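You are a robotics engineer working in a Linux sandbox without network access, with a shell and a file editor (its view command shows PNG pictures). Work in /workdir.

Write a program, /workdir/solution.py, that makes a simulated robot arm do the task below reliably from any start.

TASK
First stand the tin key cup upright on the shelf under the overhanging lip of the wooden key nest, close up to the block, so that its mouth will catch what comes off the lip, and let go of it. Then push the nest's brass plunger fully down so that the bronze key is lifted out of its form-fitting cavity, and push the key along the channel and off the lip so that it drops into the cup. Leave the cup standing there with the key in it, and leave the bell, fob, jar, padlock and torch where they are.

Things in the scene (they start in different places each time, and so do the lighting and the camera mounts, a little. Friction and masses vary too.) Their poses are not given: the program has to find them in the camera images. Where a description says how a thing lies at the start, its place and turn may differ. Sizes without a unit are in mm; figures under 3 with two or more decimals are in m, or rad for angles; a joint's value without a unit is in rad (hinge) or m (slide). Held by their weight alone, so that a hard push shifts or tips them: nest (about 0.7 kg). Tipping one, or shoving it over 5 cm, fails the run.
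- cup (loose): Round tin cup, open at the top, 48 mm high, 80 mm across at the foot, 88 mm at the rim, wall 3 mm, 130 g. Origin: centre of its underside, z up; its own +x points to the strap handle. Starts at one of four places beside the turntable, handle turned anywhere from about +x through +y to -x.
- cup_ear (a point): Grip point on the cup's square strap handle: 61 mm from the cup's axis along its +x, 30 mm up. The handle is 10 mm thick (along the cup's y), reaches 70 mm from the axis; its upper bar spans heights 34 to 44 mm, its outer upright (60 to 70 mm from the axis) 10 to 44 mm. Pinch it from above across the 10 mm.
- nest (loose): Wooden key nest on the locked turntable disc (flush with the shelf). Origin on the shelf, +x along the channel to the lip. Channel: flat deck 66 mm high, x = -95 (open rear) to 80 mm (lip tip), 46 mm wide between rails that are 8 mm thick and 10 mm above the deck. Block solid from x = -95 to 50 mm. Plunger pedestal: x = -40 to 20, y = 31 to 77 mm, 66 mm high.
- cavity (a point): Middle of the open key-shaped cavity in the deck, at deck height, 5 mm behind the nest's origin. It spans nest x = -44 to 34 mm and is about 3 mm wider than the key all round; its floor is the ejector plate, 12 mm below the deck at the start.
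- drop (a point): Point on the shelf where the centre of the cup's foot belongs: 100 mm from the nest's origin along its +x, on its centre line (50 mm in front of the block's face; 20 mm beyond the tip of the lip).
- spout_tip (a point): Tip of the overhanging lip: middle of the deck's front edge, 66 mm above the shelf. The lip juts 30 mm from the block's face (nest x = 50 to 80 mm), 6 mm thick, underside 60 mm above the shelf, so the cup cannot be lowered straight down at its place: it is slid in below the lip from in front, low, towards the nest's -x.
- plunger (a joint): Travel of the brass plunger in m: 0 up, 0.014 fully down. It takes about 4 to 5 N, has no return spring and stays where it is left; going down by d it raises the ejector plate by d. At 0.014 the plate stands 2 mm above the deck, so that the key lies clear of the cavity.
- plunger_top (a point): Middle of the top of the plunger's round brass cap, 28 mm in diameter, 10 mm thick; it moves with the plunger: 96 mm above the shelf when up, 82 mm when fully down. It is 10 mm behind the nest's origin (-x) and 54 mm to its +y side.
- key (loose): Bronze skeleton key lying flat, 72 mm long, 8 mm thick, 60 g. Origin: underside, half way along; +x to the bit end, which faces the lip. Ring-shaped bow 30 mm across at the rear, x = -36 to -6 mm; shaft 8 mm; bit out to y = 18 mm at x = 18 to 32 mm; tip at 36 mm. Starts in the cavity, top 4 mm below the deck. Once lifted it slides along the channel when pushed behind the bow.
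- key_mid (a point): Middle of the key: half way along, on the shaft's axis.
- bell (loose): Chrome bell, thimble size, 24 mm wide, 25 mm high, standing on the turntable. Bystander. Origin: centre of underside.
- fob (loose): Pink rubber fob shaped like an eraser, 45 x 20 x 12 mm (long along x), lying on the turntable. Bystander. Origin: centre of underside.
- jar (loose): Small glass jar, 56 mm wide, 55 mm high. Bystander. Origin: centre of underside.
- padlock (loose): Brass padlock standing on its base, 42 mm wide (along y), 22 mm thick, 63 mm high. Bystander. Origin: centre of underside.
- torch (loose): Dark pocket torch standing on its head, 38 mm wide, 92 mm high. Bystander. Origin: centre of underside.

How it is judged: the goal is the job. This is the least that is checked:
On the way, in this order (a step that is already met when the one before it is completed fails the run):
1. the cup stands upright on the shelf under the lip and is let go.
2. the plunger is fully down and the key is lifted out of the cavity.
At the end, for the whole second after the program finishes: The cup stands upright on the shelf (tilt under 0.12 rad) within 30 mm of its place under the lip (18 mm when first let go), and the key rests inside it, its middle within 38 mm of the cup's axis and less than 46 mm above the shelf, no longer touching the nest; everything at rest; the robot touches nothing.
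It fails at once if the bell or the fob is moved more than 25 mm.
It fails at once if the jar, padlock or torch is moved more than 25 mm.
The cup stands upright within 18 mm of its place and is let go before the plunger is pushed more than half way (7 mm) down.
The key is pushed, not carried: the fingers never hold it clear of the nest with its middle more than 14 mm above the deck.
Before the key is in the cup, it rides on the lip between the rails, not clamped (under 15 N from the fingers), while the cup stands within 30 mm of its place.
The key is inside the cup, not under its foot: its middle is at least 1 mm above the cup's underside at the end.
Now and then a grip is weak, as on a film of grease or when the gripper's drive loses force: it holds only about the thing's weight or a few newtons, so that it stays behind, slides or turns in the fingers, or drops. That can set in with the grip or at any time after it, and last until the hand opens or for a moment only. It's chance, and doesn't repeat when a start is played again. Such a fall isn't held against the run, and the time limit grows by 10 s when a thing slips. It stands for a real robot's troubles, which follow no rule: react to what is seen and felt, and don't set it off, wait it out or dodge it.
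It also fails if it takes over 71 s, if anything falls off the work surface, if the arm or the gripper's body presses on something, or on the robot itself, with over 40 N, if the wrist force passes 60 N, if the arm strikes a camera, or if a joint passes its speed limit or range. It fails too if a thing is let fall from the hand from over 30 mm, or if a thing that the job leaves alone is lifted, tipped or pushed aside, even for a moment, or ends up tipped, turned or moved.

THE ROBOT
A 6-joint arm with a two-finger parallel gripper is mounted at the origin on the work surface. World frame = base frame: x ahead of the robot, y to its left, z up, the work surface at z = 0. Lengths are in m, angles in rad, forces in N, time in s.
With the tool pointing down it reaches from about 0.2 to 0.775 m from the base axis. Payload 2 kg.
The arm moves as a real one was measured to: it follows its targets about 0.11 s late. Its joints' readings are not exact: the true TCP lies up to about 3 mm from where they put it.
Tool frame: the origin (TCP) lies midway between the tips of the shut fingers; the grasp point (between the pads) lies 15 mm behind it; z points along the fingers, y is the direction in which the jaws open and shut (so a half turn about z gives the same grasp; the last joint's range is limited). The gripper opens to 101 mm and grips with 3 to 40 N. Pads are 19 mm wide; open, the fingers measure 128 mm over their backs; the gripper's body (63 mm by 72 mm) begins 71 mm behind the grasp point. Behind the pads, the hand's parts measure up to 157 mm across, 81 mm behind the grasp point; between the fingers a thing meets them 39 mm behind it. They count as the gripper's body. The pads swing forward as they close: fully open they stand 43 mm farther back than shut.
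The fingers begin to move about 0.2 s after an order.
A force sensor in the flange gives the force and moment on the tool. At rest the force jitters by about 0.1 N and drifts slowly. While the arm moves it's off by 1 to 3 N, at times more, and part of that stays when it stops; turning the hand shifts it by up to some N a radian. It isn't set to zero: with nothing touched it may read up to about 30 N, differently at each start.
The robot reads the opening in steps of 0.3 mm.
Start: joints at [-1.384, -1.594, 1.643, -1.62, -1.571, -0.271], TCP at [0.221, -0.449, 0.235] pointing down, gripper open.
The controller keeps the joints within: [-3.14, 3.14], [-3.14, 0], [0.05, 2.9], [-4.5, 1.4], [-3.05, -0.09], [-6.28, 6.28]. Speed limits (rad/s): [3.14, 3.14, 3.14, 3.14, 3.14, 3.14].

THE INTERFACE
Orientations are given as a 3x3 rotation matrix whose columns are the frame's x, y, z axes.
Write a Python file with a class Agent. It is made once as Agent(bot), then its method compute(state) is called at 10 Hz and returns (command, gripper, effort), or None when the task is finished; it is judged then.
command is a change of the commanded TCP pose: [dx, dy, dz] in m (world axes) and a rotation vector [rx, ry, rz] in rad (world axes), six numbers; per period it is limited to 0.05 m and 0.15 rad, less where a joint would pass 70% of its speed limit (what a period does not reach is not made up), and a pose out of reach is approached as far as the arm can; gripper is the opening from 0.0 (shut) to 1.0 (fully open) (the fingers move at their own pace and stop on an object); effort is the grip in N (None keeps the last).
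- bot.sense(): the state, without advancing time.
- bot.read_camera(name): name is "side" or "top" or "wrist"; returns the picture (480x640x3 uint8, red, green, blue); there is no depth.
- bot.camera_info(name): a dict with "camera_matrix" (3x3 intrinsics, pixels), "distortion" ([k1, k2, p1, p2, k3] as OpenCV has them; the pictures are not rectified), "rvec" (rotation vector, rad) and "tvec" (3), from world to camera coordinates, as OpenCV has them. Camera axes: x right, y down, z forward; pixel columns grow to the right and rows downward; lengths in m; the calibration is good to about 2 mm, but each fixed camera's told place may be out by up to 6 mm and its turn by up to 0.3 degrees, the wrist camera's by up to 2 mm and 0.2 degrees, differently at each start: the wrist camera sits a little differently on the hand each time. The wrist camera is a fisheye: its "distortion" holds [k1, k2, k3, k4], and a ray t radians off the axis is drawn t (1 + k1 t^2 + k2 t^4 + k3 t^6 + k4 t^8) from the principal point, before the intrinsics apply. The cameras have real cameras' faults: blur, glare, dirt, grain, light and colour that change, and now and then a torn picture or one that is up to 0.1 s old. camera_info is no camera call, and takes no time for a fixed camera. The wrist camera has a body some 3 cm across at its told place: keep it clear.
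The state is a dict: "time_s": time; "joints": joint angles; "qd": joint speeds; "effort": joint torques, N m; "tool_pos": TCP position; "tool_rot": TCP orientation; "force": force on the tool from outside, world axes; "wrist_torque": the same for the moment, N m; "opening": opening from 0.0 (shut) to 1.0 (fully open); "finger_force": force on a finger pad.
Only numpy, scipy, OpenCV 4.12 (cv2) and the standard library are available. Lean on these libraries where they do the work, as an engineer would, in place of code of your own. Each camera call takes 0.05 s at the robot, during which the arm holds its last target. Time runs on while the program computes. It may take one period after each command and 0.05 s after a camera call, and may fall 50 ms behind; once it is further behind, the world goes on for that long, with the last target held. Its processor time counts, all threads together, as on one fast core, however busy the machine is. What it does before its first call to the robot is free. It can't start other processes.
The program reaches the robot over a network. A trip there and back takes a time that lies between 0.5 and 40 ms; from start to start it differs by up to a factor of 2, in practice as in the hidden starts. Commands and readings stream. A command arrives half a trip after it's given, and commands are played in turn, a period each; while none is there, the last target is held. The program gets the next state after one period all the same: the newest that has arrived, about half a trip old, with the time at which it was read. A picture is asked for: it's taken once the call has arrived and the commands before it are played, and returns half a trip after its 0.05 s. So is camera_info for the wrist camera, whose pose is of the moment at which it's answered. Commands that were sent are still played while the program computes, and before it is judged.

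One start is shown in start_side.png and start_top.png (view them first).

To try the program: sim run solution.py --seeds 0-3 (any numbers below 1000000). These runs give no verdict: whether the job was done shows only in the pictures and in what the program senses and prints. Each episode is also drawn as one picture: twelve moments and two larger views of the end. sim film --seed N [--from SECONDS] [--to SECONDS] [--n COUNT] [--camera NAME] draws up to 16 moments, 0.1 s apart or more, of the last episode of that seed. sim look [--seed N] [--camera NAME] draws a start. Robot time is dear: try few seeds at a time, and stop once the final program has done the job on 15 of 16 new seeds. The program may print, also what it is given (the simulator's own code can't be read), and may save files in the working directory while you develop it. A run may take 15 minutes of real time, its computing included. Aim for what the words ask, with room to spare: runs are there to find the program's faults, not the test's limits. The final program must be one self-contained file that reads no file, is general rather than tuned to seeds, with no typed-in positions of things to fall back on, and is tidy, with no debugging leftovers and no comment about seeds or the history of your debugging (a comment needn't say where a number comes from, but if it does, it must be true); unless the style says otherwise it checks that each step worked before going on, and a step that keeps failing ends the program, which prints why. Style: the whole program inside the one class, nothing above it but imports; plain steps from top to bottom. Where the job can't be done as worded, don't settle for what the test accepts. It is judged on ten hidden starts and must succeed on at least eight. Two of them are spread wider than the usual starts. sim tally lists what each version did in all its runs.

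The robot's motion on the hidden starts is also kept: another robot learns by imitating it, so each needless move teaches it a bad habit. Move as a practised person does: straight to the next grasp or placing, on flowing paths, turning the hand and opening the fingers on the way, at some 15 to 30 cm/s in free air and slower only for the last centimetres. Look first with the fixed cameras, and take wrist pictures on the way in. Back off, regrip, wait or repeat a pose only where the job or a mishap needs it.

View /workdir/start_side.png

View /workdir/start_top.png

```bash
cd /workdir; ls -la; sim --help; nproc; python3 -c "import cv2,scipy,numpy;print(cv2.__version__,scipy.__version__,numpy.__version__)"; python3 --version
```

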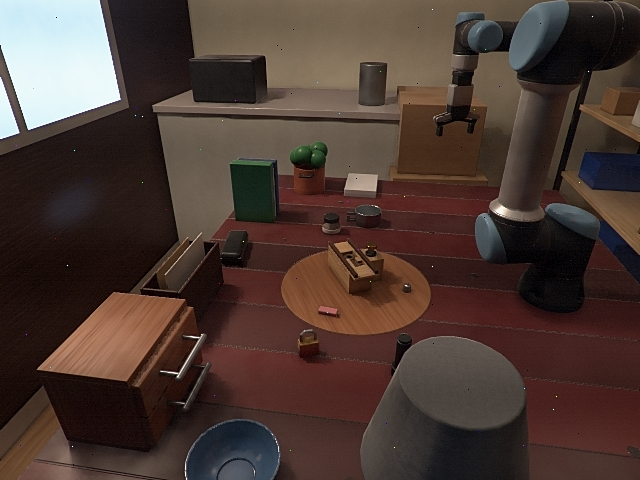

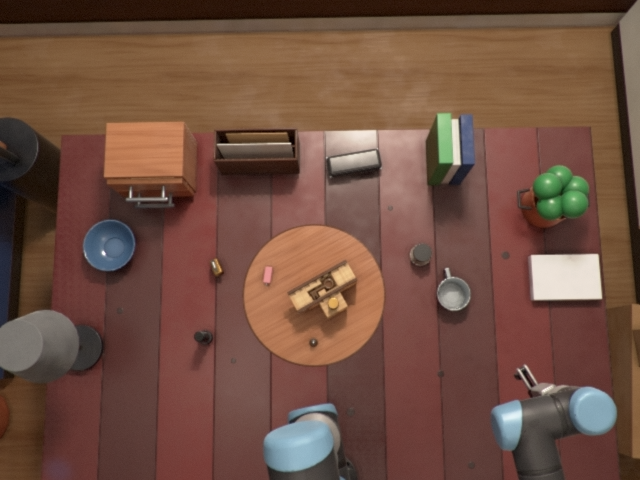

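```text
total 792
drwxr-xr-x  3 agent agent   4096 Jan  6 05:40 .
drwxr-xr-x 23 root  root    4096 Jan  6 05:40 ..
drwxr-xr-x  2 agent agent   4096 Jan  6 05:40 pics
-rw-r--r--  1 agent agent 422745 Jan  1  1970 start_side.png
-rw-r--r--  1 agent agent 370845 Jan  1  1970 start_top.png
usage: sim [-h] {run,look,film,tally} ...

positional arguments:
  {run,look,film,tally}

options:
  -h, --help            show this help message and exit
4
4.12.0 1.16.1 2.3.5
Python 3.13.15
```

```bash
cd /workdir; for c in run look film tally; do sim $c --help; done; ls pics; sim look --seed 1; ls pics; python3 -c "import matplotlib; print(matplotlib.__version__)"; pip list 2>/dev/null
```

```text
usage: sim run [-h] [--seeds SEEDS] [--film] program

positional arguments:
  program

options:
  -h, --help     show this help message and exit
  --seeds SEEDS
  --film
usage: sim look [-h] [--seed SEED] [--camera CAMERA]

options:
  -h, --help       show this help message and exit
  --seed SEED
  --camera CAMERA
usage: sim film [-h] [--seed SEED] [--from START] [--to STOP] [--n N]
                [--camera CAMERA]

options:
  -h, --help       show this help message and exit
  --seed SEED
  --from START
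  --to STOP
  --n N
  --camera CAMERA
usage: sim tally [-h] [program]

positional arguments:
  program

options:
  -h, --help  show this help message and exit
picture: /workdir/pics/look_1.png
look_1.png
Traceback (most recent call last):
  File "<string>", line 1, in <module>
    import matplotlib; print(matplotlib.__version__)
    ^^^^^^^^^^^^^^^^^
ModuleNotFoundError: No module named 'matplotlib'
```

View /workdir/pics/look_1.png

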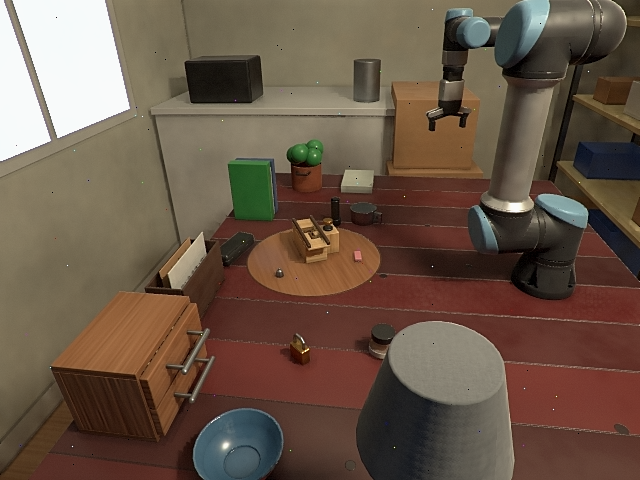

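```bash
cd /workdir; mkdir -p looks; for s in $(seq 0 23); do sim look --seed $s --camera top >/dev/null; ls pics | tr '\n' ' ' >/dev/null; cp $(ls -t pics/* | head -1) looks/top_$s.png; done; ls pics; python3 -c "
import cv2,numpy as np
for k in range(2):
  im=[cv2.imread(f'looks/top_{s}.png')[130:430,130:530] for s in range(12*k,12*k+12)]
  cv2.imwrite(f'm{k}.png',np.vstack([np.hstack(im[i*4:i*4+4]) for i in range(3)]))
"
```

View /workdir/m0.png

View /workdir/m1.png

```text
look_1.png
look_10.png
look_11.png
look_12.png
look_13.png
look_14.png
look_15.png
look_16.png
look_17.png
look_18.png
look_19.png
look_2.png
look_20.png
look_21.png
look_22.png
look_23.png
look_24.png
look_25.png
look_3.png
look_4.png
look_5.png
look_6.png
look_7.png
look_8.png
look_9.png
```

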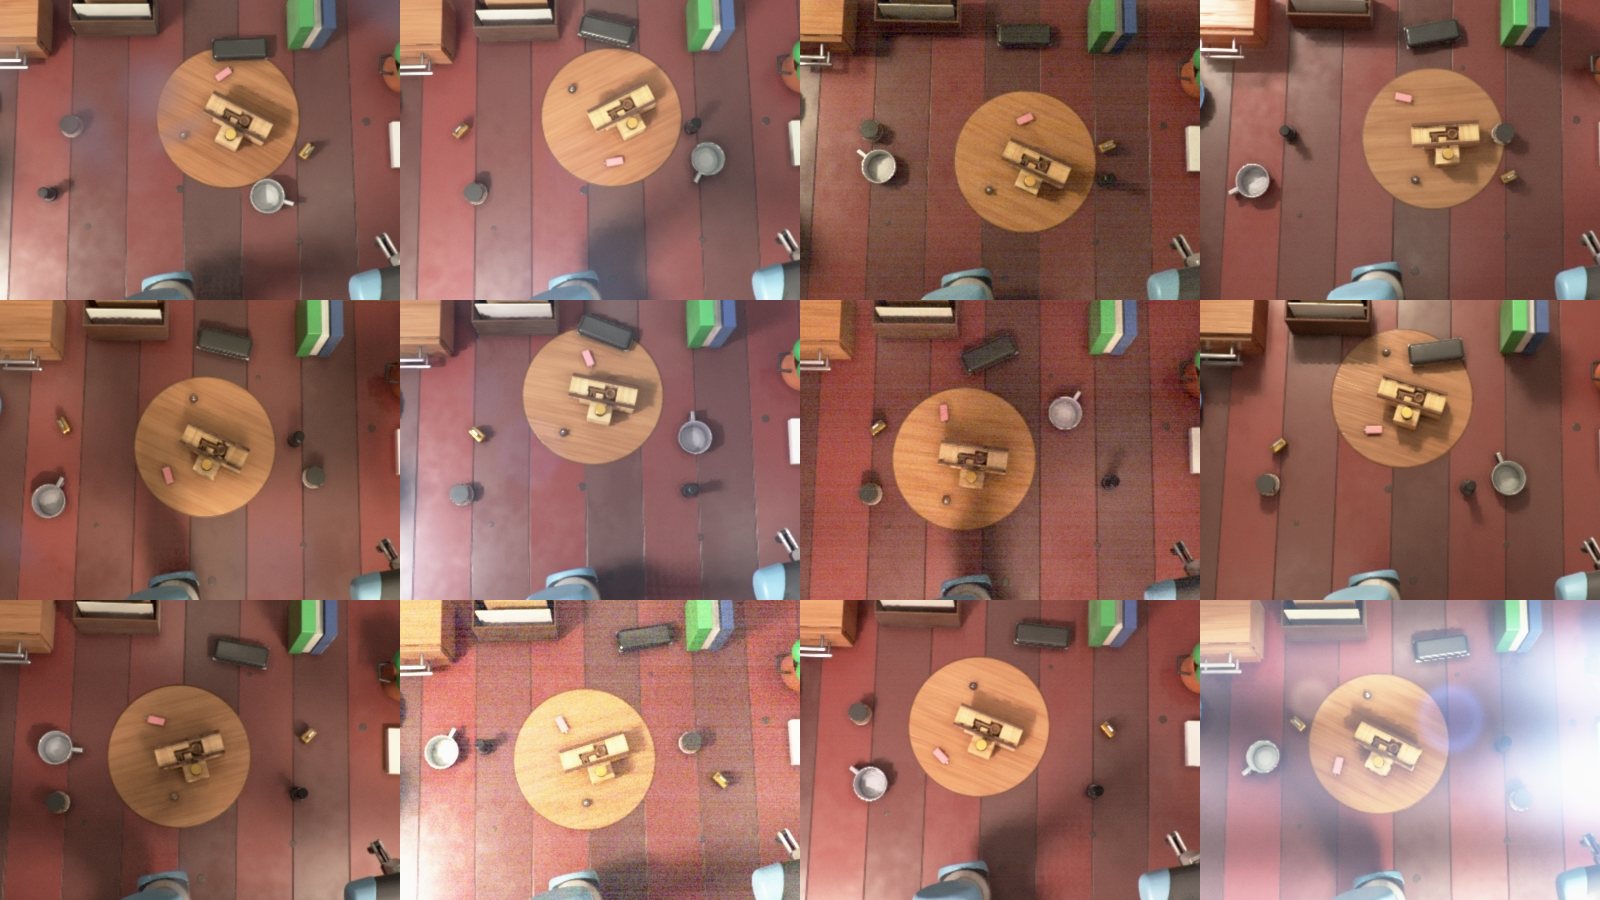

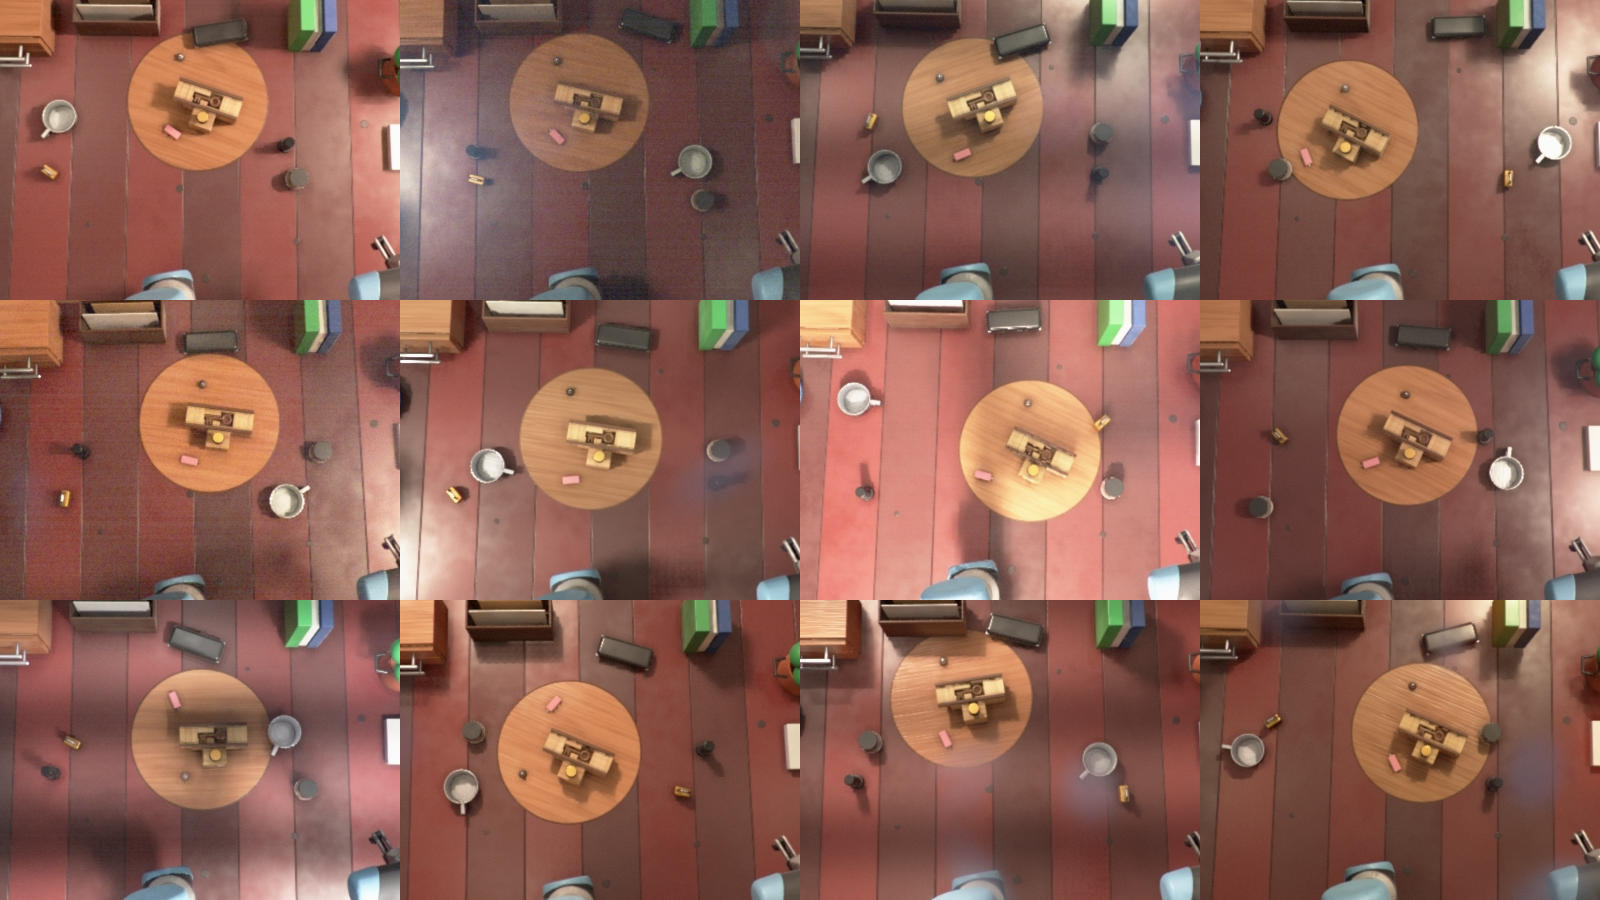

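```bash
cd /workdir; mkdir -p data; cat > probe.py <<'E'
import numpy as np, cv2, pickle, time, os
class Agent:
    def __init__(s, bot):
        s.bot=bot; s.n=0
    def compute(s, st):
        b=s.bot; d={}
        for c in ('top','side','wrist'):
            d[c]=b.read_camera(c); d[c+'_i']=b.camera_info(c)
        d['st']=st
        np.set_printoptions(precision=4,suppress=True)
        for c in ('top','side','wrist'):
            i=d[c+'_i']; R=cv2.Rodrigues(np.array(i['rvec'],float))[0]
            print(c,i,'pos',-R.T@np.array(i['tvec']))
        print(st)
        Rt=np.array(st['tool_rot']); print('cam in tool',Rt.T@(-R.T@np.array(i['tvec'])-st['tool_pos']),Rt.T@R.T)
        pickle.dump(d,open('/workdir/data/p_%d.pkl'%len(os.listdir('/workdir/data')),'wb'))
        cv2.imwrite('/workdir/w.png',d['wrist'][...,::-1])
        return None
E
time sim run probe.py --seeds 0
```

View /workdir/w.png

```text
seed 0: ran (1.61 s)
  peaks (forces smoothed over 0.04 s; joint_speed as a share of its limit): {'wrist_N': 0.03, 'joint_speed': 0.0}
  printed:
    top {'camera_matrix': array([[614.5333,   0.    , 326.0333],
           [  0.    , 614.5333, 254.4333],
           [  0.    ,   0.    ,   1.    ]]), 'distortion': array([-0.0057,  0.    ,  0.    ,  0.    ,  0.    ]), 'rvec': array([ 2.1317, -2.1472,  0.1714]), 'tvec': array([-0.0283,  0.5753,  1.5554])} pos [ 0.3223 -0.0294  1.6268]
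    side {'camera_matrix': array([[432.1133,   0.    , 324.1533],
           [  0.    , 431.5667, 239.7867],
           [  0.    ,   0.    ,   1.    ]]), 'distortion': array([-0.0562,  0.0644,  0.0006,  0.0008, -0.0208]), 'rvec': array([ 0.2249, -2.6334,  1.5713]), 'tvec': array([0.5572, 0.1372, 1.083 ])} pos [0.4197 0.9663 0.6264]
    wrist {'camera_matrix': array([[179.72  ,   0.    , 319.7667],
           [  0.    , 179.72  , 239.1067],
           [  0.    ,   0.    ,   1.    ]]), 'distortion': array([ 0.0722, -0.0278,  0.0028, -0.0004]), 'rvec': array([-0.6745,  2.8947,  0.6479]), 'tvec': array([0.0055, 0.3664, 0.6253])} pos [ 0.2695 -0.5339  0.4093]
    {'time_s': 0.0, 'joints': array([-1.3843, -1.5939,  1.6434, -1.6203, -1.5708, -0.2713]), 'qd': array([ 0.0015, -0.0008, -0.0026, -0.0016, -0.0025,  0.0001]), 'effort': array([  0.0017, -21.5292, -22.5223,  -2.408 ,  -0.0115,   0.0014]), 'tool_pos': array([ 0.221 , -0.4485,  0.235 ]), 'tool_rot': array([[ 0.442, -0.897, -0.   ],
           [-0.897, -0.442, -0.   ],
           [ 0.   ,  0.   , -1.   ]]), 'force': array([  5.996 ,  11.3122, -18.9344]), 'wrist_torque': array([ 0.3573, -0.029 ,  0.0964]), 'finger_force': 0.0, 'opening': 1.00125}
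    cam in tool [ 0.098  -0.0057 -0.1744] [[ 0.0001 -0.9045 -0.4264]
     [ 1.     -0.0001  0.0004]
     [-0.0004 -0.4264  0.9045]]
1 run

real	0m2.787s
user	0m0.022s
sys	0m0.004s
```

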